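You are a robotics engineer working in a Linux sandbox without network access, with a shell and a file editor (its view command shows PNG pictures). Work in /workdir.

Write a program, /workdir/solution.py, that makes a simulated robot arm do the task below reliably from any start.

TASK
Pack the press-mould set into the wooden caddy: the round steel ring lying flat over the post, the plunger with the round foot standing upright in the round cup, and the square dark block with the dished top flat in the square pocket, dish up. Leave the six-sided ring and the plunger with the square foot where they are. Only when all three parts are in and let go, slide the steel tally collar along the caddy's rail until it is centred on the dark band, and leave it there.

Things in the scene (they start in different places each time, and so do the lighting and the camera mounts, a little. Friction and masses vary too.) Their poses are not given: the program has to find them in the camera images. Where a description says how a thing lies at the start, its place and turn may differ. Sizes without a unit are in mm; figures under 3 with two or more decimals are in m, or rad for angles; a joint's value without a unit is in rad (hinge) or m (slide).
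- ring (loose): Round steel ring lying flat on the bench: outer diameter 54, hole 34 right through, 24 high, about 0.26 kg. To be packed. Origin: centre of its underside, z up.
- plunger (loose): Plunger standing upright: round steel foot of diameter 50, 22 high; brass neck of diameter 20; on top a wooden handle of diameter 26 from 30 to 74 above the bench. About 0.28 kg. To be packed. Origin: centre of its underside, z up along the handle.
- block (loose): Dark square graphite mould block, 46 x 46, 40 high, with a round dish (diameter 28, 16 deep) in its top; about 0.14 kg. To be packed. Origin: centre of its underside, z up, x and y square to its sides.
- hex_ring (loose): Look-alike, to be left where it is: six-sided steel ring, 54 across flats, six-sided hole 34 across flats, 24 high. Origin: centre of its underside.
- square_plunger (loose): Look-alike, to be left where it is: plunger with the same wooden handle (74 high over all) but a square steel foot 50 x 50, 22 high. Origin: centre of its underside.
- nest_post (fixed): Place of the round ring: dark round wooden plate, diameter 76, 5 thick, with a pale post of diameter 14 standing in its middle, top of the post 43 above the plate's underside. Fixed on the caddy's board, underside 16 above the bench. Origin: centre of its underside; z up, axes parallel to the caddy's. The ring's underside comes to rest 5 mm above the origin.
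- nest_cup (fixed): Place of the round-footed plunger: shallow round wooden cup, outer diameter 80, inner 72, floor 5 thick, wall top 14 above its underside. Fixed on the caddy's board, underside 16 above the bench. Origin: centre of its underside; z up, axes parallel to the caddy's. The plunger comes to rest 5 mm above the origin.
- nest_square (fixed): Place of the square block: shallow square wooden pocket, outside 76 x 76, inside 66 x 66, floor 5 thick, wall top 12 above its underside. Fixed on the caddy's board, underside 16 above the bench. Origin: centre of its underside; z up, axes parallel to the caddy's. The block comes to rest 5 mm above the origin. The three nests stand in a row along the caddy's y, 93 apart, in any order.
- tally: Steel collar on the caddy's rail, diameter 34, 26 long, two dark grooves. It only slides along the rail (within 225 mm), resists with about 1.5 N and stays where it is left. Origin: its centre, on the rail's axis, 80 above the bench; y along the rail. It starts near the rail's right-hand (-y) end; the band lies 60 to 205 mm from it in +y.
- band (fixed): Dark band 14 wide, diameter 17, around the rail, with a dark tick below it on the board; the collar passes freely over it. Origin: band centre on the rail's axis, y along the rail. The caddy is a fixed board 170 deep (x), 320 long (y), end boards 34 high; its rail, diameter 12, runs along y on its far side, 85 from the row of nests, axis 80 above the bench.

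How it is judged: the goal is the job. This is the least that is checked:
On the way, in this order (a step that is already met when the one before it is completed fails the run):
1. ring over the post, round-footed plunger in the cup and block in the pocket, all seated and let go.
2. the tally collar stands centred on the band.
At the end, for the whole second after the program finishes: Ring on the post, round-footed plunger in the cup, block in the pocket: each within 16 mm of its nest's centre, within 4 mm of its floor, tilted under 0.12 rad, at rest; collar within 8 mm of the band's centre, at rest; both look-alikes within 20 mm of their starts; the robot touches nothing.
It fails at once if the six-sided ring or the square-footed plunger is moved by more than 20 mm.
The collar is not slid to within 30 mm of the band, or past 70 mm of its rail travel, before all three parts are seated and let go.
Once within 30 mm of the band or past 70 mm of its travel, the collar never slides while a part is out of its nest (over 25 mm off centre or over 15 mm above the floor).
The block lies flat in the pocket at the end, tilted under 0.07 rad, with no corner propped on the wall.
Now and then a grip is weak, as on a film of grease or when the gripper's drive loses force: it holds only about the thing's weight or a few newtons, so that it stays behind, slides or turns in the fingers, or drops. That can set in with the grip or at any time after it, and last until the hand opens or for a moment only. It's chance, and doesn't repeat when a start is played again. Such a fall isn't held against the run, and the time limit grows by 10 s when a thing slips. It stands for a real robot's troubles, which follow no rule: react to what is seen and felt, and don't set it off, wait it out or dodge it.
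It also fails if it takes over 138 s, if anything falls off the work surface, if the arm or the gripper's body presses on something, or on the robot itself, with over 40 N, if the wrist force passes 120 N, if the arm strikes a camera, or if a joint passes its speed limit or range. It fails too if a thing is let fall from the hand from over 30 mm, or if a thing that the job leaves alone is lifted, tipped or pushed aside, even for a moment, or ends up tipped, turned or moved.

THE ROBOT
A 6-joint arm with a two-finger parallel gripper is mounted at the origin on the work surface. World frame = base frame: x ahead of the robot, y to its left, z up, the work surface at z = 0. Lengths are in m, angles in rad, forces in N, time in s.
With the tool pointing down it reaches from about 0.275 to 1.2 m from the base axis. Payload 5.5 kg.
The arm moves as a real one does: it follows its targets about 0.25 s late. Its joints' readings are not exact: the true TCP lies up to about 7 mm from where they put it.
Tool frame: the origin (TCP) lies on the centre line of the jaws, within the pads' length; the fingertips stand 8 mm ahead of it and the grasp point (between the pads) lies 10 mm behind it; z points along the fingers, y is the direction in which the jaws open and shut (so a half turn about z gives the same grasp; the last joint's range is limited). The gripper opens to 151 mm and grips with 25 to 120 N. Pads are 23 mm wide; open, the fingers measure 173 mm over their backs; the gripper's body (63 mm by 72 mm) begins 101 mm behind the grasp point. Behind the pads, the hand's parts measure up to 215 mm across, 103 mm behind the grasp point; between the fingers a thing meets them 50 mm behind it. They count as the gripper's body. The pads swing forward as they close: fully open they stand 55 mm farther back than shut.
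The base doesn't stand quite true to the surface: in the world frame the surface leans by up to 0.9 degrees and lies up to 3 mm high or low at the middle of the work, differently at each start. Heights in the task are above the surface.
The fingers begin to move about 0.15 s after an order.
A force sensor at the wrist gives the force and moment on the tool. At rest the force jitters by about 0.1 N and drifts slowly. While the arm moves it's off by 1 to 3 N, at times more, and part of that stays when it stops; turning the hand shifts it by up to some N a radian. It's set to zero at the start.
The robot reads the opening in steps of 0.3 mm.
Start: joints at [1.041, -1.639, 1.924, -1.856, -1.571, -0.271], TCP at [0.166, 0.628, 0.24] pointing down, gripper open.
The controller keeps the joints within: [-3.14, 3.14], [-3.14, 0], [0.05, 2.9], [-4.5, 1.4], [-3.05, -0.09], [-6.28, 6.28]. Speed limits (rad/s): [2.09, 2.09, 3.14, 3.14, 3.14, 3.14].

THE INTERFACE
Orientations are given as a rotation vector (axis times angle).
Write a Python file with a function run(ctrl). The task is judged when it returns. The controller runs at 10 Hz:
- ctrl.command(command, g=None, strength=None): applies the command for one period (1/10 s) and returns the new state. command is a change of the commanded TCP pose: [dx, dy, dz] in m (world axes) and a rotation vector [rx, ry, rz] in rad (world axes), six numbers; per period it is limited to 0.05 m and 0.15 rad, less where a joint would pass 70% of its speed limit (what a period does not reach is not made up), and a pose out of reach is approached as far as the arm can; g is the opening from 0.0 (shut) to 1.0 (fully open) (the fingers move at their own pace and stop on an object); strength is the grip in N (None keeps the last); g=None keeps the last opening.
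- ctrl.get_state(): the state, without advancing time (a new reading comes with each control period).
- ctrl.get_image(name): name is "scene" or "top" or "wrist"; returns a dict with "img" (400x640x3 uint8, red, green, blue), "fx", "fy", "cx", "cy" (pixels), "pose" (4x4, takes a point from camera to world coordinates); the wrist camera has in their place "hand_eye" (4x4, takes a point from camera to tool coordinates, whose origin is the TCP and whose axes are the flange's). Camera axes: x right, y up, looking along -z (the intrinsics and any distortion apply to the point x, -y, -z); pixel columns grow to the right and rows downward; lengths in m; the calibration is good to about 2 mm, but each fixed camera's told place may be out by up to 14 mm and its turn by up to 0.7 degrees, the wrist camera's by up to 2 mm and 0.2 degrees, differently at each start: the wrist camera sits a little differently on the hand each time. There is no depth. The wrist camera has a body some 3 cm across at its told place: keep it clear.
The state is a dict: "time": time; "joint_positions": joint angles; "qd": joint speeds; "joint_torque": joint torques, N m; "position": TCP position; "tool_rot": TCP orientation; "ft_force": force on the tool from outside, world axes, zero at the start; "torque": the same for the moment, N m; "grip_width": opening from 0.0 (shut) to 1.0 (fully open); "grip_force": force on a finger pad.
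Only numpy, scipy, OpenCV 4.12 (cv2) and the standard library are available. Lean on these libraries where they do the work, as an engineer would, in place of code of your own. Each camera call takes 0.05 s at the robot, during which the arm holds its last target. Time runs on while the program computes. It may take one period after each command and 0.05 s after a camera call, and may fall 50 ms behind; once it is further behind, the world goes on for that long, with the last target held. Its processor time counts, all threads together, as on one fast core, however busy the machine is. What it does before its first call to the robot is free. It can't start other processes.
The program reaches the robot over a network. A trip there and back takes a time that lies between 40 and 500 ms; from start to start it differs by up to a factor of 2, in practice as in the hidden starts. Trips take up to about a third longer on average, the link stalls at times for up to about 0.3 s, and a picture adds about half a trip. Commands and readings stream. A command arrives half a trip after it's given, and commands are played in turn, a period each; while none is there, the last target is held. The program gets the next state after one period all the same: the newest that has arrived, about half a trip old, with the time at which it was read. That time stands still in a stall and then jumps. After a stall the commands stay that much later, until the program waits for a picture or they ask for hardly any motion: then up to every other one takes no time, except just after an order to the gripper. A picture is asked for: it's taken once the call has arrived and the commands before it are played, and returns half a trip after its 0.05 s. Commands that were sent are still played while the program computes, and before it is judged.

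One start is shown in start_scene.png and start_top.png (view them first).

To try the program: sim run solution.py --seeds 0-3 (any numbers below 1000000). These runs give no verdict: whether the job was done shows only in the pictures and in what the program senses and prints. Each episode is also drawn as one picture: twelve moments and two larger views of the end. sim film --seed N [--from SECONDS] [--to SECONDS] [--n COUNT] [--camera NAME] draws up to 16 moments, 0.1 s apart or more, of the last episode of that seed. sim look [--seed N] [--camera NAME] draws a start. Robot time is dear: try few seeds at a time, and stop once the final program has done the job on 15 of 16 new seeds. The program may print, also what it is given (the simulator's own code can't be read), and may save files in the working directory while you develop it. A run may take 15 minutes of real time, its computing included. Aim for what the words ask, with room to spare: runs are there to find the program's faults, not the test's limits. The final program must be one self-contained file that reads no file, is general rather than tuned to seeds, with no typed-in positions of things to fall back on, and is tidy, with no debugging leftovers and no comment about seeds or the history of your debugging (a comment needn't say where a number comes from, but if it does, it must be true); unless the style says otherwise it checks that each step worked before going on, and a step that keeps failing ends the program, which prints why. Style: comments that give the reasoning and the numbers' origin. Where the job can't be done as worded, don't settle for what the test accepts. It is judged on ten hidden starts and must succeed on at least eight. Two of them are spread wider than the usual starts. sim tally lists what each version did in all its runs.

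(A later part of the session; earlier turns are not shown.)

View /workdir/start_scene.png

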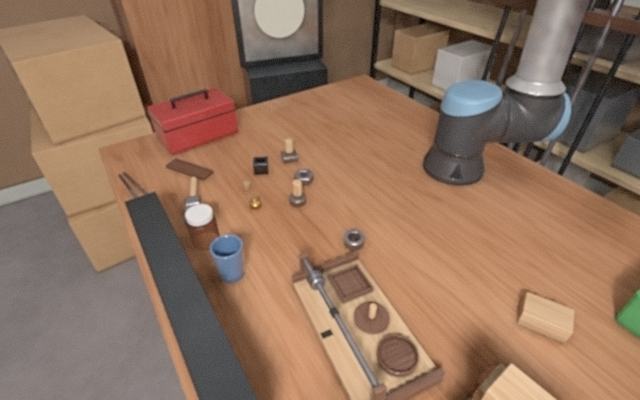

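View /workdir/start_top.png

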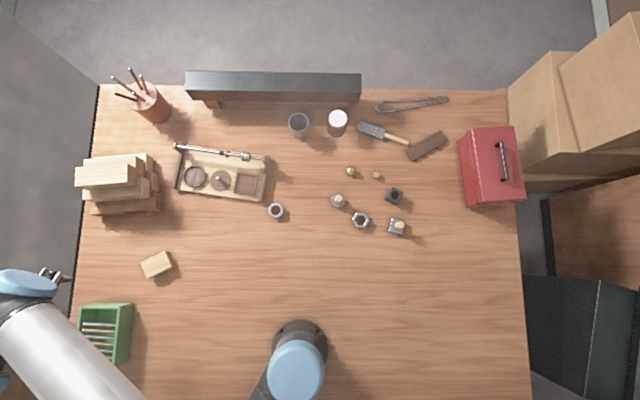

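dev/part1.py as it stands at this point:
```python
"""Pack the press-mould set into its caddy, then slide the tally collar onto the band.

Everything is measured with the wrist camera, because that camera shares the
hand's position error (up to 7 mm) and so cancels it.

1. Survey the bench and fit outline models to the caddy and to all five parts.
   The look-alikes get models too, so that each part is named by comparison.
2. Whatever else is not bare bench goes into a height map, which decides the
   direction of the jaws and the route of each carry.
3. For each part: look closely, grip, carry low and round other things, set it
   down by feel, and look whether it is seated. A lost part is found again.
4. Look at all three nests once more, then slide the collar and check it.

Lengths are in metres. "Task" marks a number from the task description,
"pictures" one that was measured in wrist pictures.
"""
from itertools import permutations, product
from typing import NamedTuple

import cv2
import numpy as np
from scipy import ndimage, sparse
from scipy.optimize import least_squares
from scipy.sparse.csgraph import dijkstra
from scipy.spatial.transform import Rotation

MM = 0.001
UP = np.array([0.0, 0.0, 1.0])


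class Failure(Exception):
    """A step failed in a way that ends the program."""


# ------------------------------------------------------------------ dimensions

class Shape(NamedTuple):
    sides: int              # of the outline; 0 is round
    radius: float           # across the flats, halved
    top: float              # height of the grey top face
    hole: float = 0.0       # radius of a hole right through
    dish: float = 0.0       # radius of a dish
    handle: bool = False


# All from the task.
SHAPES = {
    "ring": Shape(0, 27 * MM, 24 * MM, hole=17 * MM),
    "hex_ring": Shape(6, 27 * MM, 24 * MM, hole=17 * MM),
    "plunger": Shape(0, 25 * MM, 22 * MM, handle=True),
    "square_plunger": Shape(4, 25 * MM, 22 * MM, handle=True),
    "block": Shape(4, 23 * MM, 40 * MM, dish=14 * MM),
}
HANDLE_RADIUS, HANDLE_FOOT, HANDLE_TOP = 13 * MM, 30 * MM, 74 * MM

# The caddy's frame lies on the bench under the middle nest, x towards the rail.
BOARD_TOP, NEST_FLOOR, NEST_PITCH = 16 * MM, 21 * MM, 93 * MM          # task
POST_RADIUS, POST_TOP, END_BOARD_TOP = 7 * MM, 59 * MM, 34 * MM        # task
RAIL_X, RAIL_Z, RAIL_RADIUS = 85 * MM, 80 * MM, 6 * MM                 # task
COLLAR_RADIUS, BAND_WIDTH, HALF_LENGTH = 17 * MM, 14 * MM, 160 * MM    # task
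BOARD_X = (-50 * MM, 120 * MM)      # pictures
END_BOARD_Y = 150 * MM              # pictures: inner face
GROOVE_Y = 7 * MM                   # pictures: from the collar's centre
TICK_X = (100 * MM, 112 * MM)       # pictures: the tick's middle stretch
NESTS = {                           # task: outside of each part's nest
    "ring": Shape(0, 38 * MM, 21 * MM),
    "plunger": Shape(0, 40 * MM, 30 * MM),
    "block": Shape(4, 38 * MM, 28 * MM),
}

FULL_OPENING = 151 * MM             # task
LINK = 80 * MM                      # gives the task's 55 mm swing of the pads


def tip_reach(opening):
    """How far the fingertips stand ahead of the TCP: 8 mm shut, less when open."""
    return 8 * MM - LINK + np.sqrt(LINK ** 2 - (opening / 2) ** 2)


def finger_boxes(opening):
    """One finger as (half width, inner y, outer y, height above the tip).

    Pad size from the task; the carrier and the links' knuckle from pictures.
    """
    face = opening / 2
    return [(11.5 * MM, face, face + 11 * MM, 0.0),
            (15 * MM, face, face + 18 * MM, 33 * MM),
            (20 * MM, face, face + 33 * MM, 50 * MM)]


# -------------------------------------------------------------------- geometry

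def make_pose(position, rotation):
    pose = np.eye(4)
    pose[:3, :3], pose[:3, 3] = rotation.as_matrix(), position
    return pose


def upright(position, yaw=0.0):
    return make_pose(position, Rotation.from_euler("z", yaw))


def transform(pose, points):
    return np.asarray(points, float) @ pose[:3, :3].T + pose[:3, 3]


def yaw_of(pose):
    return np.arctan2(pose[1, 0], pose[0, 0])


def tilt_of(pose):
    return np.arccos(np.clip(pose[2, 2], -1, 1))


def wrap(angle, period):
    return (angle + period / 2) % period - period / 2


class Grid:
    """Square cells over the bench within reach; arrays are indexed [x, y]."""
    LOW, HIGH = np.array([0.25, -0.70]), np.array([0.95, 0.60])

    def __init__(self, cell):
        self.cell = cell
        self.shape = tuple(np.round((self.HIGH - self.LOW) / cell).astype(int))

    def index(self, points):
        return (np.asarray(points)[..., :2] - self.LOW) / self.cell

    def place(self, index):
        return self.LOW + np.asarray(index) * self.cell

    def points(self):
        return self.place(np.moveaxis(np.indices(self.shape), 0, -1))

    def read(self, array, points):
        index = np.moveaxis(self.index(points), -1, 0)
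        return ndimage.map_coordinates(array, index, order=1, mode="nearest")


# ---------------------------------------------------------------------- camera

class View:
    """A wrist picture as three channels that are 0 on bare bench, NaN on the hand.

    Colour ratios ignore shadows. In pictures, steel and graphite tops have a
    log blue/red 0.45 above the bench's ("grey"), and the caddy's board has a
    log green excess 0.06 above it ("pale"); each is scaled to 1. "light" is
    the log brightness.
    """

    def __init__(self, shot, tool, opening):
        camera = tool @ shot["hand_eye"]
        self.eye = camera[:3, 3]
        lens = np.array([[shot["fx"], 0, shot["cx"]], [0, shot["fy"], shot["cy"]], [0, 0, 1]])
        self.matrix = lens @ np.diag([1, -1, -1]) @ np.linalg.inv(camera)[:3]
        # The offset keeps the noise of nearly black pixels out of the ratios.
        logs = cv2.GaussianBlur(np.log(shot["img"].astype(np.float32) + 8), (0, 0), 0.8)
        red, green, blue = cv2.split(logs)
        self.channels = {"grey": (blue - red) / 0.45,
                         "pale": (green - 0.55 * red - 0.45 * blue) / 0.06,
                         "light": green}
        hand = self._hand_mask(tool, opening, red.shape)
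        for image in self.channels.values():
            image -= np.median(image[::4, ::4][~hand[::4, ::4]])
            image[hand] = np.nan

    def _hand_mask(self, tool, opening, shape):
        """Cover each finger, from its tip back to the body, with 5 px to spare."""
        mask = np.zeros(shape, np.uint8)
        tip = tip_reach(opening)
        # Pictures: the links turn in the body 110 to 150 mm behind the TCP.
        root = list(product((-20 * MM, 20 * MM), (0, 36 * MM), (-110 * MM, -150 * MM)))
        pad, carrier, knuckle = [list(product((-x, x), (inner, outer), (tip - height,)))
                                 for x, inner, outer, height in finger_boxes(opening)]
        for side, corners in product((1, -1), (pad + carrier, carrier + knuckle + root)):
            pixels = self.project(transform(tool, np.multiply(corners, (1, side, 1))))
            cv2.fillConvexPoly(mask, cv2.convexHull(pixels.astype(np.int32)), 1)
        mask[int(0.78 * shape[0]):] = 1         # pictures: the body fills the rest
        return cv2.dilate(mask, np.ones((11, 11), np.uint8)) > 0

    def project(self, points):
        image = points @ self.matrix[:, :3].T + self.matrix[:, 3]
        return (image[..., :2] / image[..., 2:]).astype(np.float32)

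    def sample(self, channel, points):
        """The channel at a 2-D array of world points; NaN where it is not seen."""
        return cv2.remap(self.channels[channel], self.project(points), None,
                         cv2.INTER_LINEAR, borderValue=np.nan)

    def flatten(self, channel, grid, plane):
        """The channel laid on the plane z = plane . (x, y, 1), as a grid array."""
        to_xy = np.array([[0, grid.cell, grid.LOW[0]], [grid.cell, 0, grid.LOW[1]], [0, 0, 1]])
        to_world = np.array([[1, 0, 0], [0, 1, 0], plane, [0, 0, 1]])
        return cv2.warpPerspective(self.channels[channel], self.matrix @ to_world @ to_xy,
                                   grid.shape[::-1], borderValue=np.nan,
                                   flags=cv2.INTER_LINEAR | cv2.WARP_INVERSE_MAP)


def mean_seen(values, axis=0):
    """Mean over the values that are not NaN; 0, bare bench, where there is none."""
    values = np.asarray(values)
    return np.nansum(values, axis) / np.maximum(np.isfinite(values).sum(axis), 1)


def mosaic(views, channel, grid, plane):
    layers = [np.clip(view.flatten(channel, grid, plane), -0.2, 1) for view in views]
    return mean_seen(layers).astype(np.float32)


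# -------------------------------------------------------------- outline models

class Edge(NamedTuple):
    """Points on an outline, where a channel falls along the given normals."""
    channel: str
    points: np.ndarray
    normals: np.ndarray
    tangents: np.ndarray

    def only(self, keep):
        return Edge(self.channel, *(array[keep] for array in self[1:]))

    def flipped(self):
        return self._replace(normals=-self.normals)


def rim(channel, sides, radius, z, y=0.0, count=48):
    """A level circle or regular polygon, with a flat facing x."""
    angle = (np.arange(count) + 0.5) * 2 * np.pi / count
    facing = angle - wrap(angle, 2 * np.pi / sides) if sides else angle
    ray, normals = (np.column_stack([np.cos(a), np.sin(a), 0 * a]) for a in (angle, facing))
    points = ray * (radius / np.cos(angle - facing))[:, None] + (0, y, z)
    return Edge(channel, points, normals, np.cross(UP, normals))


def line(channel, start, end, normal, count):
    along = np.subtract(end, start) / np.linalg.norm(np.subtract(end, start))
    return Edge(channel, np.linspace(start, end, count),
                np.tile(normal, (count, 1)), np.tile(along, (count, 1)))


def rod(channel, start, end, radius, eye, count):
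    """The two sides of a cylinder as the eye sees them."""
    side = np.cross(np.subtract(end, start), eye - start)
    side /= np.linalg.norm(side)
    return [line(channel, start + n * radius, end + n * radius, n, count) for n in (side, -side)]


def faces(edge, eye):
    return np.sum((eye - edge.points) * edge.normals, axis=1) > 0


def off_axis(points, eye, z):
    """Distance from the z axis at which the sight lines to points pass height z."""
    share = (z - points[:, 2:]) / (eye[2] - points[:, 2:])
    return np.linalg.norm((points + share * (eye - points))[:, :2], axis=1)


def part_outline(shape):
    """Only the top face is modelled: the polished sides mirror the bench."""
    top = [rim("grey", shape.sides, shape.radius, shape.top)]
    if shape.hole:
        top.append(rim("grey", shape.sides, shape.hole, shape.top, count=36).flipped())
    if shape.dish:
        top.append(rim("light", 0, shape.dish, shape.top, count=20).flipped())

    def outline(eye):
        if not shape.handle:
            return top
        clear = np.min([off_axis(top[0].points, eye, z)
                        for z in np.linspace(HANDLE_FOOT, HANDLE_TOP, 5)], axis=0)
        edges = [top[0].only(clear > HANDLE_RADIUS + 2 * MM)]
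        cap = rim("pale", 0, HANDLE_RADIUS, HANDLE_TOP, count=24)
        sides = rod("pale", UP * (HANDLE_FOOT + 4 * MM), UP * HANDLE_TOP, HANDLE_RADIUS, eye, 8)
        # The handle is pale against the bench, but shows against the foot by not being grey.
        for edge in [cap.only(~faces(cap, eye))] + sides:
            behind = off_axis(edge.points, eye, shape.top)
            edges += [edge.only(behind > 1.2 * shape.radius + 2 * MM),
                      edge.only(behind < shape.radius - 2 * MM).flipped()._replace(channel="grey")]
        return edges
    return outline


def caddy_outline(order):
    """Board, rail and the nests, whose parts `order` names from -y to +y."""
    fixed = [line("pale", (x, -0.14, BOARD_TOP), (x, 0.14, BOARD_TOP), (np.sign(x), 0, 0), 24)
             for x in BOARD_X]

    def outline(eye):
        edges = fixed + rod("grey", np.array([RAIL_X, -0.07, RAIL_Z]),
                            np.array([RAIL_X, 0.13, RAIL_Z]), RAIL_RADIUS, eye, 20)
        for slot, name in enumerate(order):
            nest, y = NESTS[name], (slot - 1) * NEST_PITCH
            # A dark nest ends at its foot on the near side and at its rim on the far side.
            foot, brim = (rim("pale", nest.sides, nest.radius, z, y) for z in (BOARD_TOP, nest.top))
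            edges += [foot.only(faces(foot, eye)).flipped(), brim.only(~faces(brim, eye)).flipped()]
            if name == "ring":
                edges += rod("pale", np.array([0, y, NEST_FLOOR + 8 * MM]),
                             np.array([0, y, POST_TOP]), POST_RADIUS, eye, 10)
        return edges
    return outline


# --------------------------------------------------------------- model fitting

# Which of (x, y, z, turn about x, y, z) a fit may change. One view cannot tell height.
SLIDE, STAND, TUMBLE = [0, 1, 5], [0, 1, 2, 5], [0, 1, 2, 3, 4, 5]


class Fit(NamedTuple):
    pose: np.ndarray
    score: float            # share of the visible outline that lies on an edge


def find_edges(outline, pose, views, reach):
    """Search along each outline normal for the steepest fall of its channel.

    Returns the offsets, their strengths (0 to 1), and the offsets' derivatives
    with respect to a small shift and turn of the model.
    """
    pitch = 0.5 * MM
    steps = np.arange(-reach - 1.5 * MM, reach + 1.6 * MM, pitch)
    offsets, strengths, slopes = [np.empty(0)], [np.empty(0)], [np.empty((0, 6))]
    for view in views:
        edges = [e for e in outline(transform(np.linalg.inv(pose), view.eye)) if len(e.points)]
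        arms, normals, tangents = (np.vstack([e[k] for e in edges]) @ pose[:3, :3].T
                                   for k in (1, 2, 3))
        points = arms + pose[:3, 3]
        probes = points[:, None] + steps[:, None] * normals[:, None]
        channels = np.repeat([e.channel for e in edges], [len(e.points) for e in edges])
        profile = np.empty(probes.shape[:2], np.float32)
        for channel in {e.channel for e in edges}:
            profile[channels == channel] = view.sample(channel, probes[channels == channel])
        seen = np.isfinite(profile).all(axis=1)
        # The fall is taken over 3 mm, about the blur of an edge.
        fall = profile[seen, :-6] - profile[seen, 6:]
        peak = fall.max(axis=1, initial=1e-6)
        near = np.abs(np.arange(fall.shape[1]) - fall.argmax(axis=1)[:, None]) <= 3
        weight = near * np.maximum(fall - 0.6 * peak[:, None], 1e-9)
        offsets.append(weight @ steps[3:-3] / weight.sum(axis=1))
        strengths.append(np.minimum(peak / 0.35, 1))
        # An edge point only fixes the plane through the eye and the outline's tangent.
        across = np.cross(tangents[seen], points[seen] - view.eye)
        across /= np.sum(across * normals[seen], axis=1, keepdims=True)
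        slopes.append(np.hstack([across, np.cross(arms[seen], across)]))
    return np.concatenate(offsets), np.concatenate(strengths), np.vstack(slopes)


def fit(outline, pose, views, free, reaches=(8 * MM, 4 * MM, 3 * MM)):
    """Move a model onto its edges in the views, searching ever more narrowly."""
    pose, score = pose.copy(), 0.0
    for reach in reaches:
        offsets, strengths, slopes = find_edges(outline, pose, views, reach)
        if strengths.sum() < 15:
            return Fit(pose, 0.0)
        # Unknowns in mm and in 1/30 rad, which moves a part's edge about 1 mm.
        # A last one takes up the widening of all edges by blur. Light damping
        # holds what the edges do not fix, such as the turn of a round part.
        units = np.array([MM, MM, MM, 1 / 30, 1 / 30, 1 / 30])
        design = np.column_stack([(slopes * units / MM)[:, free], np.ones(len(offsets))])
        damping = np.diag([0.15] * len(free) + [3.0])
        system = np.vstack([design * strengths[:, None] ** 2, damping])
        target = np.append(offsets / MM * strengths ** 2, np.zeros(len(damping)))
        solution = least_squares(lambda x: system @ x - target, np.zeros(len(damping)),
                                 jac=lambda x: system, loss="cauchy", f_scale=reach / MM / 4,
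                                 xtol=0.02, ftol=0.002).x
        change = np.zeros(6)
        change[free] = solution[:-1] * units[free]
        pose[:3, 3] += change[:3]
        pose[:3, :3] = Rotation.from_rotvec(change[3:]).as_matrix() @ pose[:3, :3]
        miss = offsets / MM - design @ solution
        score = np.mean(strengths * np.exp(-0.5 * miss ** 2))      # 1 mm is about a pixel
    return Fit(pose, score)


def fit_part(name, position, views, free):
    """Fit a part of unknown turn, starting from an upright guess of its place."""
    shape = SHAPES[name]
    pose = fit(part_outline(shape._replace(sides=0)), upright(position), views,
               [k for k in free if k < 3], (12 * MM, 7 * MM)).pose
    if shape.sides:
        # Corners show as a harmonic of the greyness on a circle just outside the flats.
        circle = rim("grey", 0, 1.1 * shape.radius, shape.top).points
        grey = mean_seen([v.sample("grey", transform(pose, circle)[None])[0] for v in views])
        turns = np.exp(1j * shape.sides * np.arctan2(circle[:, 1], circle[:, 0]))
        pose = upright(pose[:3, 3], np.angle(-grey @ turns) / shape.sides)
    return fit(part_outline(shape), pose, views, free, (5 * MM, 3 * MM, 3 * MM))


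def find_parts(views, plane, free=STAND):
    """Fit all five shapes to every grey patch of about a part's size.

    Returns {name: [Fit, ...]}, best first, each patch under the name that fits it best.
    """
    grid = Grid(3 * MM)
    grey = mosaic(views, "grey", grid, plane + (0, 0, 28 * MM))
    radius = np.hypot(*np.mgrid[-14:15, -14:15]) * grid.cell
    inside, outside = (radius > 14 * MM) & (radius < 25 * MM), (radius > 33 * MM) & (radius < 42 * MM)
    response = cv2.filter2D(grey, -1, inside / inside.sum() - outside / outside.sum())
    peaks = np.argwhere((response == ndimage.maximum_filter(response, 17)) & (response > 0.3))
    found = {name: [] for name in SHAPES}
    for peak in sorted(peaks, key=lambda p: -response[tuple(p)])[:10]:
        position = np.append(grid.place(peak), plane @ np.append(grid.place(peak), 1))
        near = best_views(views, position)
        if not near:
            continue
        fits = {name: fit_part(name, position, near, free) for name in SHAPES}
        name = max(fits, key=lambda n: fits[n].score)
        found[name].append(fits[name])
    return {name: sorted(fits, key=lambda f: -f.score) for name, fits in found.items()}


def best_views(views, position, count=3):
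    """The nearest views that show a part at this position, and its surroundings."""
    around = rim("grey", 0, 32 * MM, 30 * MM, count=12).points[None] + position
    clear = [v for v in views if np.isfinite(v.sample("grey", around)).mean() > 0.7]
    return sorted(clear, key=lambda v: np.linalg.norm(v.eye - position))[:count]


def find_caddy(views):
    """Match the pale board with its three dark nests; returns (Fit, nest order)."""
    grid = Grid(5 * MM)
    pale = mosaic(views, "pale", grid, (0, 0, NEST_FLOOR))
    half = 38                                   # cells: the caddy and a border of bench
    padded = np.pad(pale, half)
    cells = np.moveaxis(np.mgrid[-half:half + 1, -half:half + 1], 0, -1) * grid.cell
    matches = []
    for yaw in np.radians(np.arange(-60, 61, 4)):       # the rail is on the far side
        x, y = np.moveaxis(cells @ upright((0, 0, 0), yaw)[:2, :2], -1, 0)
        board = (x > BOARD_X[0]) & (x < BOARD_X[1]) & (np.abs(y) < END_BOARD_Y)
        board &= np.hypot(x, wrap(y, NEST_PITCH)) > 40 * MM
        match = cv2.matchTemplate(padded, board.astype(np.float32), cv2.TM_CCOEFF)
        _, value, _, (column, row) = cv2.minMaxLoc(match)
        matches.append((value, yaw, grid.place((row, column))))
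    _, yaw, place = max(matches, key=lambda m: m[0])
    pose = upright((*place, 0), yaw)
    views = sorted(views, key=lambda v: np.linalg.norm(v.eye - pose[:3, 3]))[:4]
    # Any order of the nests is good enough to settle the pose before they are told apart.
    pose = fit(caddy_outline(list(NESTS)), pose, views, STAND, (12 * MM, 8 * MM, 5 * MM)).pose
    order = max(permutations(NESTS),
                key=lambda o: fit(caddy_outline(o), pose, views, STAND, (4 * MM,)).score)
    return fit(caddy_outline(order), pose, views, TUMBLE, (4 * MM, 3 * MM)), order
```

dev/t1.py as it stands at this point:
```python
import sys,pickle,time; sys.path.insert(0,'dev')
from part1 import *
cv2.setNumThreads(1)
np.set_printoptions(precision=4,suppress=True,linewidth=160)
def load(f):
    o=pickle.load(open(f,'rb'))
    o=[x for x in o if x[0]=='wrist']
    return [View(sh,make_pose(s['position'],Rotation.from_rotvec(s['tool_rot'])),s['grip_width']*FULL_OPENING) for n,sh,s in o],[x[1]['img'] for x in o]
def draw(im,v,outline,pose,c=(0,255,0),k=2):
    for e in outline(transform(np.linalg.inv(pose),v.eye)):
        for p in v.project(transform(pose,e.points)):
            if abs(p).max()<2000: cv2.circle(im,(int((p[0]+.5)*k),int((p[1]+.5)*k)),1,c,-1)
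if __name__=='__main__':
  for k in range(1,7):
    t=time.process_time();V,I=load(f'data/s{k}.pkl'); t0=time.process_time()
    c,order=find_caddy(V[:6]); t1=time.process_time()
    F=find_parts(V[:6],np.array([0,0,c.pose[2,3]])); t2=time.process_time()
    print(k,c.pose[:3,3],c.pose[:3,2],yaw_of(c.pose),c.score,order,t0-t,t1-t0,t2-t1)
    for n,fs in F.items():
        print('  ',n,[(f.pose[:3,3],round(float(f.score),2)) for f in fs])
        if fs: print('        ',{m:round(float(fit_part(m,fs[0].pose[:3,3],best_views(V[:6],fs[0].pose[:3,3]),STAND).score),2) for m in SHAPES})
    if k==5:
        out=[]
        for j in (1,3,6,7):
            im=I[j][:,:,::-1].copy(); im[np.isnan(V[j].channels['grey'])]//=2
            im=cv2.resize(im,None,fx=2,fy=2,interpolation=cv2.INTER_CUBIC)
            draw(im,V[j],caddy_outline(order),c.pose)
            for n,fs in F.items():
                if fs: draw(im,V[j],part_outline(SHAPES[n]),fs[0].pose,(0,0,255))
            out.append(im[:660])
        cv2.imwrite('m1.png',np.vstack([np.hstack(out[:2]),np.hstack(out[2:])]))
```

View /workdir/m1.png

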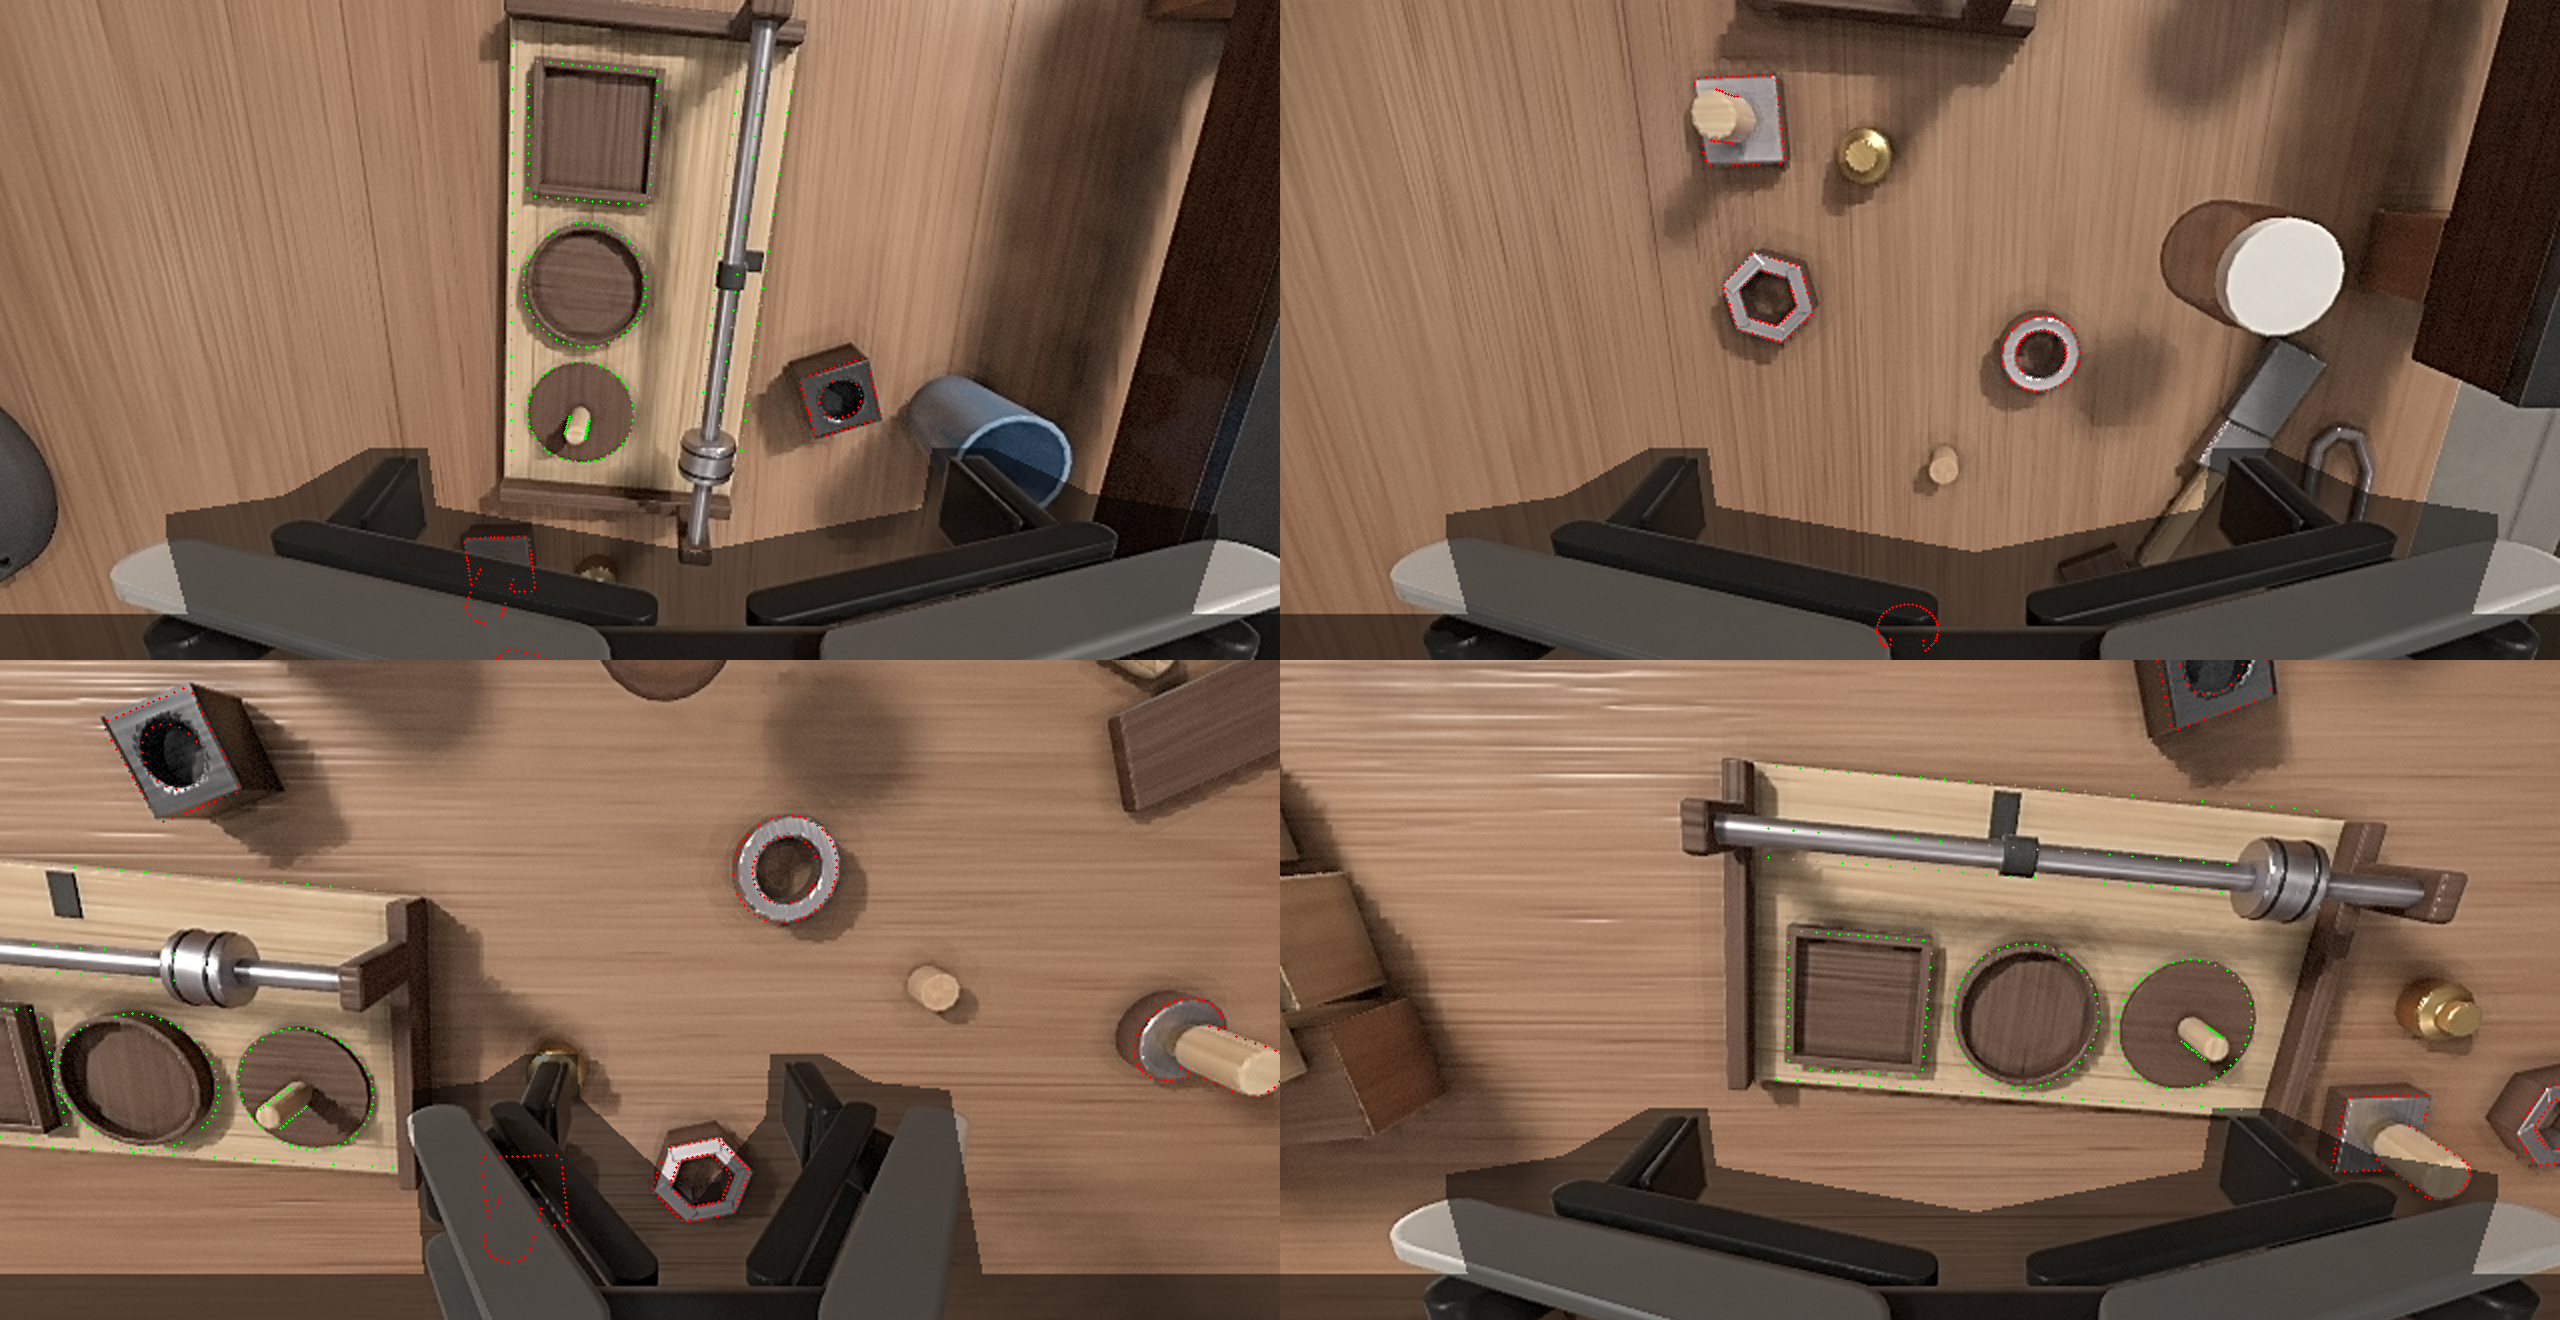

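```bash
cd /workdir; python3 - <<'E'
s=open('dev/part1.py').read()
a=s.index('        # Pictures: the links turn in the body'); b=s.index('        mask[int(0.78')
s=s[:a]+'''        face = opening / 2
        # Pictures: the pad and the two links, each as a half width, a radius, and
        # the (y, z) of its two ends in the tool frame.
        bars = [(11.5 * MM, 5.5 * MM, (face + 5.5 * MM, tip - 5.5 * MM), (face + 5.5 * MM, tip - 45 * MM)),
                (14 * MM, 6 * MM, (face + 11 * MM, tip - 45 * MM), (11.5 * MM, -118 * MM)),
                (19 * MM, 11 * MM, (face + 22 * MM, tip - 65 * MM), (22 * MM, -140 * MM))]
        cube = np.array(list(product((-1, 1), repeat=3)))
        for side, (half, radius, *ends) in product((1, -1), bars):
            corners = np.vstack([cube * (half, radius, radius) + (0, side * y, z) for y, z in ends])
            pixels = self.project(transform(tool, corners))
            cv2.fillConvexPoly(mask, cv2.convexHull(pixels.astype(np.int32)), 1)
'''+s[b:]
a=s.index('        # Unknowns in mm'); b=s.index('        system = np.vstack')
s=s[:a]+'''        # Unknowns in mm and in 1/30 rad, which moves a part's edge about 1 mm. Light
        # damping holds what the edges do not fix, such as the turn of a round part.
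        units = np.array([MM, MM, MM, 1 / 30, 1 / 30, 1 / 30])
        design = (slopes * units / MM)[:, free]
        damping = 0.15 * np.eye(len(free))
'''+s[b:]
s=s.replace('solution[:-1] * units','solution * units').replace('HANDLE_TOP, count=24)','HANDLE_TOP, count=32)').replace('HANDLE_RADIUS, eye, 8)','HANDLE_RADIUS, eye, 10)')
s=s.replace('BOARD_X = (-50 * MM, 120 * MM) ','BOARD_X = (-53 * MM, 117 * MM) ')
open('dev/part1.py','w').write(s)
E
cat > dev/t2.py <<'E'
from t1 import *
for k in range(1,7):
    V,I=load(f'data/s{k}.pkl')
    c,order=find_caddy(V[:6])
    full=caddy_outline(order)
    p=fit(lambda e:full(e)[2:],c.pose,V[:3],STAND).pose
    for vs in (V[:3],V[7:8]):
        p=fit(lambda e:full(e)[2:],p,vs,STAND).pose
        print(k,p[:3,3],[ (lambda r:(round(float(np.median(r[0])*1e3),1),round(float(np.mean(r[1])),1)))(find_edges(lambda e:[full(e)[i]],p,vs,.005)) for i in range(len(full(np.array([0,0,1.]))))])
E
cd /workdir; OMP_NUM_THREADS=1 python3 dev/t2.py 2>&1 | grep -v Warn;  OMP_NUM_THREADS=1 python3 dev/t1.py
```

View /workdir/m1.png

```text
  return _methods._mean(a, axis=axis, dtype=dtype,
  ret = ret.dtype.type(ret / rcount)
  side /= np.linalg.norm(side)
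1 [ 0.3808  0.2474 -0.0022] [(3.6, 1.0), (3.3, 1.0), (0.1, 1.0), (-3.9, 1.0), (2.6, 1.0), (1.4, 1.0), (0.5, 1.0), (-0.1, 1.0), (1.4, 1.0), (0.5, 1.0), (0.2, 1.0), (1.9, 1.0)]
1 [ 0.3807  0.2499 -0.0011] [(nan, nan), (4.5, 1.0), (-0.0, 1.0), (-3.7, 1.0), (1.5, 0.8), (1.9, 1.0), (0.7, 1.0), (0.1, 1.0), (nan, nan), (nan, nan), (nan, nan), (nan, nan)]
2 [ 0.4835  0.2194 -0.0004] [(4.0, 0.7), (1.0, 0.9), (-0.1, 1.0), (-4.3, 1.0), (0.8, 1.0), (2.4, 1.0), (2.5, 1.0), (2.1, 1.0), (1.8, 1.0), (0.5, 1.0), (1.0, 1.0), (-0.3, 1.0)]
2 [0.4845 0.2221 0.0047] [(4.4, 0.6), (-1.6, 1.0), (-2.7, 1.0), (-1.7, 1.0), (4.3, 0.9), (0.1, 1.0), (3.9, 1.0), (1.4, 1.0), (1.4, 1.0), (0.0, 1.0), (0.3, 1.0), (0.2, 1.0)]
3 [ 0.3691  0.2979 -0.0111] [(3.6, 1.0), (2.7, 0.9), (-4.2, 1.0), (-0.1, 1.0), (2.9, 1.0), (3.4, 1.0), (2.0, 1.0), (0.6, 1.0), (1.2, 1.0), (0.4, 1.0), (2.8, 1.0), (0.4, 1.0)]
3 [0.3705 0.298  0.0029] [(nan, nan), (4.1, 0.9), (-3.0, 1.0), (-0.4, 1.0), (0.7, 0.7), (0.2, 1.0), (-0.1, 1.0), (nan, nan), (nan, nan), (nan, nan), (nan, nan), (nan, nan)]
4 [0.4473 0.3076 0.0026] [(1.0, 1.0), (0.4, 0.9), (-4.1, 1.0), (-0.5, 1.0), (1.1, 1.0), (3.5, 1.0), (0.6, 1.0), (4.0, 1.0), (0.1, 1.0), (0.8, 1.0), (1.5, 1.0), (-0.5, 1.0)]
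4 [0.4475 0.308  0.0075] [(-3.2, 0.8), (0.6, 1.0), (-3.9, 1.0), (-0.3, 1.0), (0.4, 1.0), (4.1, 1.0), (0.1, 1.0), (4.4, 1.0), (-0.2, 1.0), (-0.1, 0.8), (1.4, 0.7), (-3.2, 0.6)]
5 [0.5192 0.1539 0.0053] [(3.0, 1.0), (1.1, 0.8), (0.3, 1.0), (-4.7, 1.0), (0.9, 1.0), (4.5, 0.6), (-0.2, 1.0), (-0.6, 1.0), (-0.4, 0.2), (4.4, 0.1), (0.2, 1.0), (0.6, 1.0)]
5 [0.5223 0.1536 0.0135] [(1.1, 1.0), (-1.7, 1.0), (-2.0, 1.0), (-2.6, 1.0), (-0.5, 1.0), (4.3, 0.2), (0.6, 1.0), (-0.6, 1.0), (-4.7, 0.1), (-2.3, 0.2), (0.1, 1.0), (0.7, 1.0)]
6 [0.4942 0.1506 0.0068] [(4.1, 0.6), (0.0, 1.0), (-0.3, 1.0), (-4.4, 1.0), (0.1, 1.0), (3.7, 1.0), (1.5, 1.0), (3.4, 1.0), (0.7, 1.0), (0.5, 1.0), (0.5, 1.0), (-0.2, 1.0)]
6 [0.4938 0.1514 0.0078] [(3.8, 0.5), (0.4, 1.0), (0.2, 1.0), (-4.4, 1.0), (0.8, 1.0), (1.0, 1.0), (2.5, 1.0), (3.3, 1.0), (1.0, 1.0), (0.0, 0.9), (0.0, 0.7), (-1.5, 0.7)]
1 [0.3848 0.2474 0.0104] [-0.0001  0.0099  1.    ] 0.17616407998604128 0.5008250391920449 ('plunger', 'block', 'ring') 0.03201362700000002 0.08385899699999999 0.29998629600000004
   ring [(array([0.4725, 0.0012, 0.0005]), 0.85), (array([0.7066, 0.0505, 0.1648]), 0.56), (array([ 0.7259, -0.1074,  0.1272]), 0.53)]
         {'ring': 0.85, 'hex_ring': 0.5, 'plunger': 0.47, 'square_plunger': 0.34, 'block': 0.34}
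   hex_ring [(array([ 0.5   , -0.1838,  0.0038]), 0.74)]
         {'ring': 0.5, 'hex_ring': 0.74, 'plunger': 0.36, 'square_plunger': 0.32, 'block': 0.31}
   plunger [(array([ 0.5558, -0.3898,  0.0006]), 0.78)]
         {'ring': 0.29, 'hex_ring': 0.22, 'plunger': 0.77, 'square_plunger': 0.52, 'block': 0.3}
   square_plunger [(array([ 0.4085, -0.0716,  0.0009]), 0.84), (array([ 0.7585, -0.2796, -0.0008]), 0.32)]
         {'ring': 0.21, 'hex_ring': 0.19, 'plunger': 0.53, 'square_plunger': 0.84, 'block': 0.33}
   block [(array([ 0.5939, -0.2074,  0.002 ]), 0.82), (array([ 0.7906, -0.2334, -0.025 ]), 0.25)]
         {'ring': 0.26, 'hex_ring': 0.27, 'plunger': 0.36, 'square_plunger': 0.47, 'block': 0.82}
2 [0.4838 0.2199 0.0023] [-0.0142  0.0352  0.9993] -0.1693405670825363 0.4584699679921001 ('block', 'plunger', 'ring') 0.02804699200000005 0.08146268400000001 0.308308256
   ring [(array([ 0.4105, -0.2716, -0.0024]), 0.85), (array([0.7135, 0.0529, 0.1534]), 0.48), (array([ 0.7267, -0.1084,  0.1498]), 0.36), (array([ 0.946 , -0.637 ,  0.0023]), 0.0)]
         {'ring': 0.85, 'hex_ring': 0.48, 'plunger': 0.5, 'square_plunger': 0.37, 'block': 0.33}
   hex_ring [(array([ 0.4654, -0.0204,  0.0006]), 0.82)]
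         {'ring': 0.6, 'hex_ring': 0.82, 'plunger': 0.41, 'square_plunger': 0.31, 'block': 0.32}
   plunger [(array([ 0.5035, -0.3424, -0.0037]), 0.74)]
         {'ring': 0.25, 'hex_ring': 0.19, 'plunger': 0.73, 'square_plunger': 0.4, 'block': 0.29}
   square_plunger [(array([ 0.3617, -0.4213, -0.004 ]), 0.76), (array([ 0.7773, -0.2871,  0.0002]), 0.3)]
         {'ring': 0.21, 'hex_ring': 0.2, 'plunger': 0.46, 'square_plunger': 0.77, 'block': 0.26}
   block [(array([ 0.6551, -0.0208,  0.0009]), 0.66), (array([ 0.7811, -0.2317, -0.0234]), 0.31)]
         {'ring': 0.17, 'hex_ring': 0.19, 'plunger': 0.27, 'square_plunger': 0.38, 'block': 0.63}
3 [0.3724 0.2982 0.001 ] [0.0216 0.0307 0.9993] 0.04642191158048862 0.47215402713664306 ('block', 'ring', 'plunger') 0.022309305000000057 0.078843781 0.30216519899999983
   ring [(array([ 0.5048, -0.2636, -0.0012]), 0.82)]
         {'ring': 0.82, 'hex_ring': 0.47, 'plunger': 0.43, 'square_plunger': 0.35, 'block': 0.33}
   hex_ring [(array([ 0.5125, -0.1765,  0.002 ]), 0.81)]
         {'ring': 0.6, 'hex_ring': 0.81, 'plunger': 0.33, 'square_plunger': 0.34, 'block': 0.26}
   plunger [(array([ 0.5883, -0.3177,  0.0014]), 0.66), (array([0.7554, 0.0243, 0.0329]), 0.31), (array([ 0.801 , -0.0858,  0.0425]), 0.24)]
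         {'ring': 0.26, 'hex_ring': 0.2, 'plunger': 0.66, 'square_plunger': 0.38, 'block': 0.29}
   square_plunger [(array([ 0.4621, -0.0483, -0.0013]), 0.82), (array([ 0.7496, -0.275 ,  0.0016]), 0.27)]
         {'ring': 0.23, 'hex_ring': 0.23, 'plunger': 0.51, 'square_plunger': 0.82, 'block': 0.37}
   block [(array([ 0.6959, -0.1416,  0.0008]), 0.71), (array([ 0.7612, -0.2187, -0.0241]), 0.44), (array([ 1.1682, -0.7107, -0.2578]), 0.26)]
         {'ring': 0.2, 'hex_ring': 0.19, 'plunger': 0.24, 'square_plunger': 0.31, 'block': 0.72}
4 [0.4476 0.3078 0.0039] [0.0487 0.02   0.9986] -0.16704173425845015 0.6140121915019621 ('plunger', 'block', 'ring') 0.02053632400000005 0.07996929199999969 0.3070445350000002
   ring [(array([ 0.5858, -0.2096,  0.0032]), 0.82), (array([ 0.7255, -0.1399,  0.1375]), 0.37), (array([ 0.946 , -0.637 ,  0.0039]), 0.0)]
         {'ring': 0.82, 'hex_ring': 0.47, 'plunger': 0.47, 'square_plunger': 0.35, 'block': 0.26}
   hex_ring [(array([ 0.4849, -0.3831,  0.0065]), 0.87)]
         {'ring': 0.59, 'hex_ring': 0.87, 'plunger': 0.35, 'square_plunger': 0.32, 'block': 0.29}
   plunger [(array([ 0.5757, -0.1211,  0.0022]), 0.76)]
         {'ring': 0.29, 'hex_ring': 0.22, 'plunger': 0.76, 'square_plunger': 0.51, 'block': 0.29}
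   square_plunger [(array([ 0.435 , -0.0285,  0.0005]), 0.83), (array([ 0.7208, -0.2811, -0.0005]), 0.25), (array([ 0.8146, -0.0412, -0.0111]), 0.25)]
         {'ring': 0.2, 'hex_ring': 0.2, 'plunger': 0.51, 'square_plunger': 0.82, 'block': 0.4}
   block [(array([0.7209, 0.0511, 0.0009]), 0.6), (array([ 0.7351, -0.2254, -0.0257]), 0.34)]
         {'ring': 0.3, 'hex_ring': 0.27, 'plunger': 0.29, 'square_plunger': 0.47, 'block': 0.6}
5 [0.5193 0.1544 0.0072] [-0.0057  0.0573  0.9983] -0.0926909357574919 0.4304316997304211 ('plunger', 'ring', 'block') 0.019833812999999978 0.08019278200000013 0.2879278030000001
   ring [(array([ 0.6387, -0.2123, -0.002 ]), 0.87), (array([0.7313, 0.0599, 0.1581]), 0.48), (array([ 0.7175, -0.136 ,  0.1412]), 0.36), (array([ 0.946 , -0.634 ,  0.0072]), 0.0)]
         {'ring': 0.86, 'hex_ring': 0.48, 'plunger': 0.49, 'square_plunger': 0.34, 'block': 0.24}
   hex_ring [(array([ 0.4533, -0.173 , -0.0014]), 0.77)]
         {'ring': 0.55, 'hex_ring': 0.78, 'plunger': 0.36, 'square_plunger': 0.31, 'block': 0.26}
   plunger [(array([ 0.5437, -0.4473, -0.0037]), 0.69)]
         {'ring': 0.28, 'hex_ring': 0.18, 'plunger': 0.69, 'square_plunger': 0.46, 'block': 0.26}
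   square_plunger [(array([ 0.4449, -0.0636, -0.0013]), 0.83)]
         {'ring': 0.24, 'hex_ring': 0.22, 'plunger': 0.52, 'square_plunger': 0.83, 'block': 0.44}
   block [(array([0.6912, 0.0814, 0.0006]), 0.63), (array([ 0.8064, -0.2904, -0.0604]), 0.4), (array([ 0.8113, -0.2313, -0.0245]), 0.38)]
         {'ring': 0.19, 'hex_ring': 0.18, 'plunger': 0.33, 'square_plunger': 0.32, 'block': 0.63}
6 [0.4941 0.1507 0.0076] [-0.0335  0.0122  0.9994] -0.05137887003195292 0.5488042357802921 ('block', 'plunger', 'ring') 0.026434731000000156 0.08244649500000012 0.308626796
   ring [(array([ 0.6999, -0.1784,  0.0038]), 0.83), (array([0.7275, 0.0021, 0.1523]), 0.47), (array([ 0.7423, -0.1142,  0.1518]), 0.35)]
         {'ring': 0.83, 'hex_ring': 0.5, 'plunger': 0.5, 'square_plunger': 0.35, 'block': 0.33}
   hex_ring [(array([0.6981, 0.067 , 0.0058]), 0.82)]
         {'ring': 0.57, 'hex_ring': 0.82, 'plunger': 0.27, 'square_plunger': 0.27, 'block': 0.25}
   plunger [(array([ 0.5921, -0.1102,  0.0039]), 0.84)]
         {'ring': 0.28, 'hex_ring': 0.2, 'plunger': 0.84, 'square_plunger': 0.56, 'block': 0.28}
   square_plunger [(array([ 0.4685, -0.3249,  0.0054]), 0.8), (array([ 0.7884, -0.02  , -0.0665]), 0.34), (array([ 0.7489, -0.2816,  0.0028]), 0.29)]
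         {'ring': 0.24, 'hex_ring': 0.21, 'plunger': 0.4, 'square_plunger': 0.8, 'block': 0.32}
   block [(array([ 0.4472, -0.1021,  0.0017]), 0.61), (array([ 0.7748, -0.232 , -0.021 ]), 0.42)]
         {'ring': 0.18, 'hex_ring': 0.21, 'plunger': 0.22, 'square_plunger': 0.41, 'block': 0.61}
```

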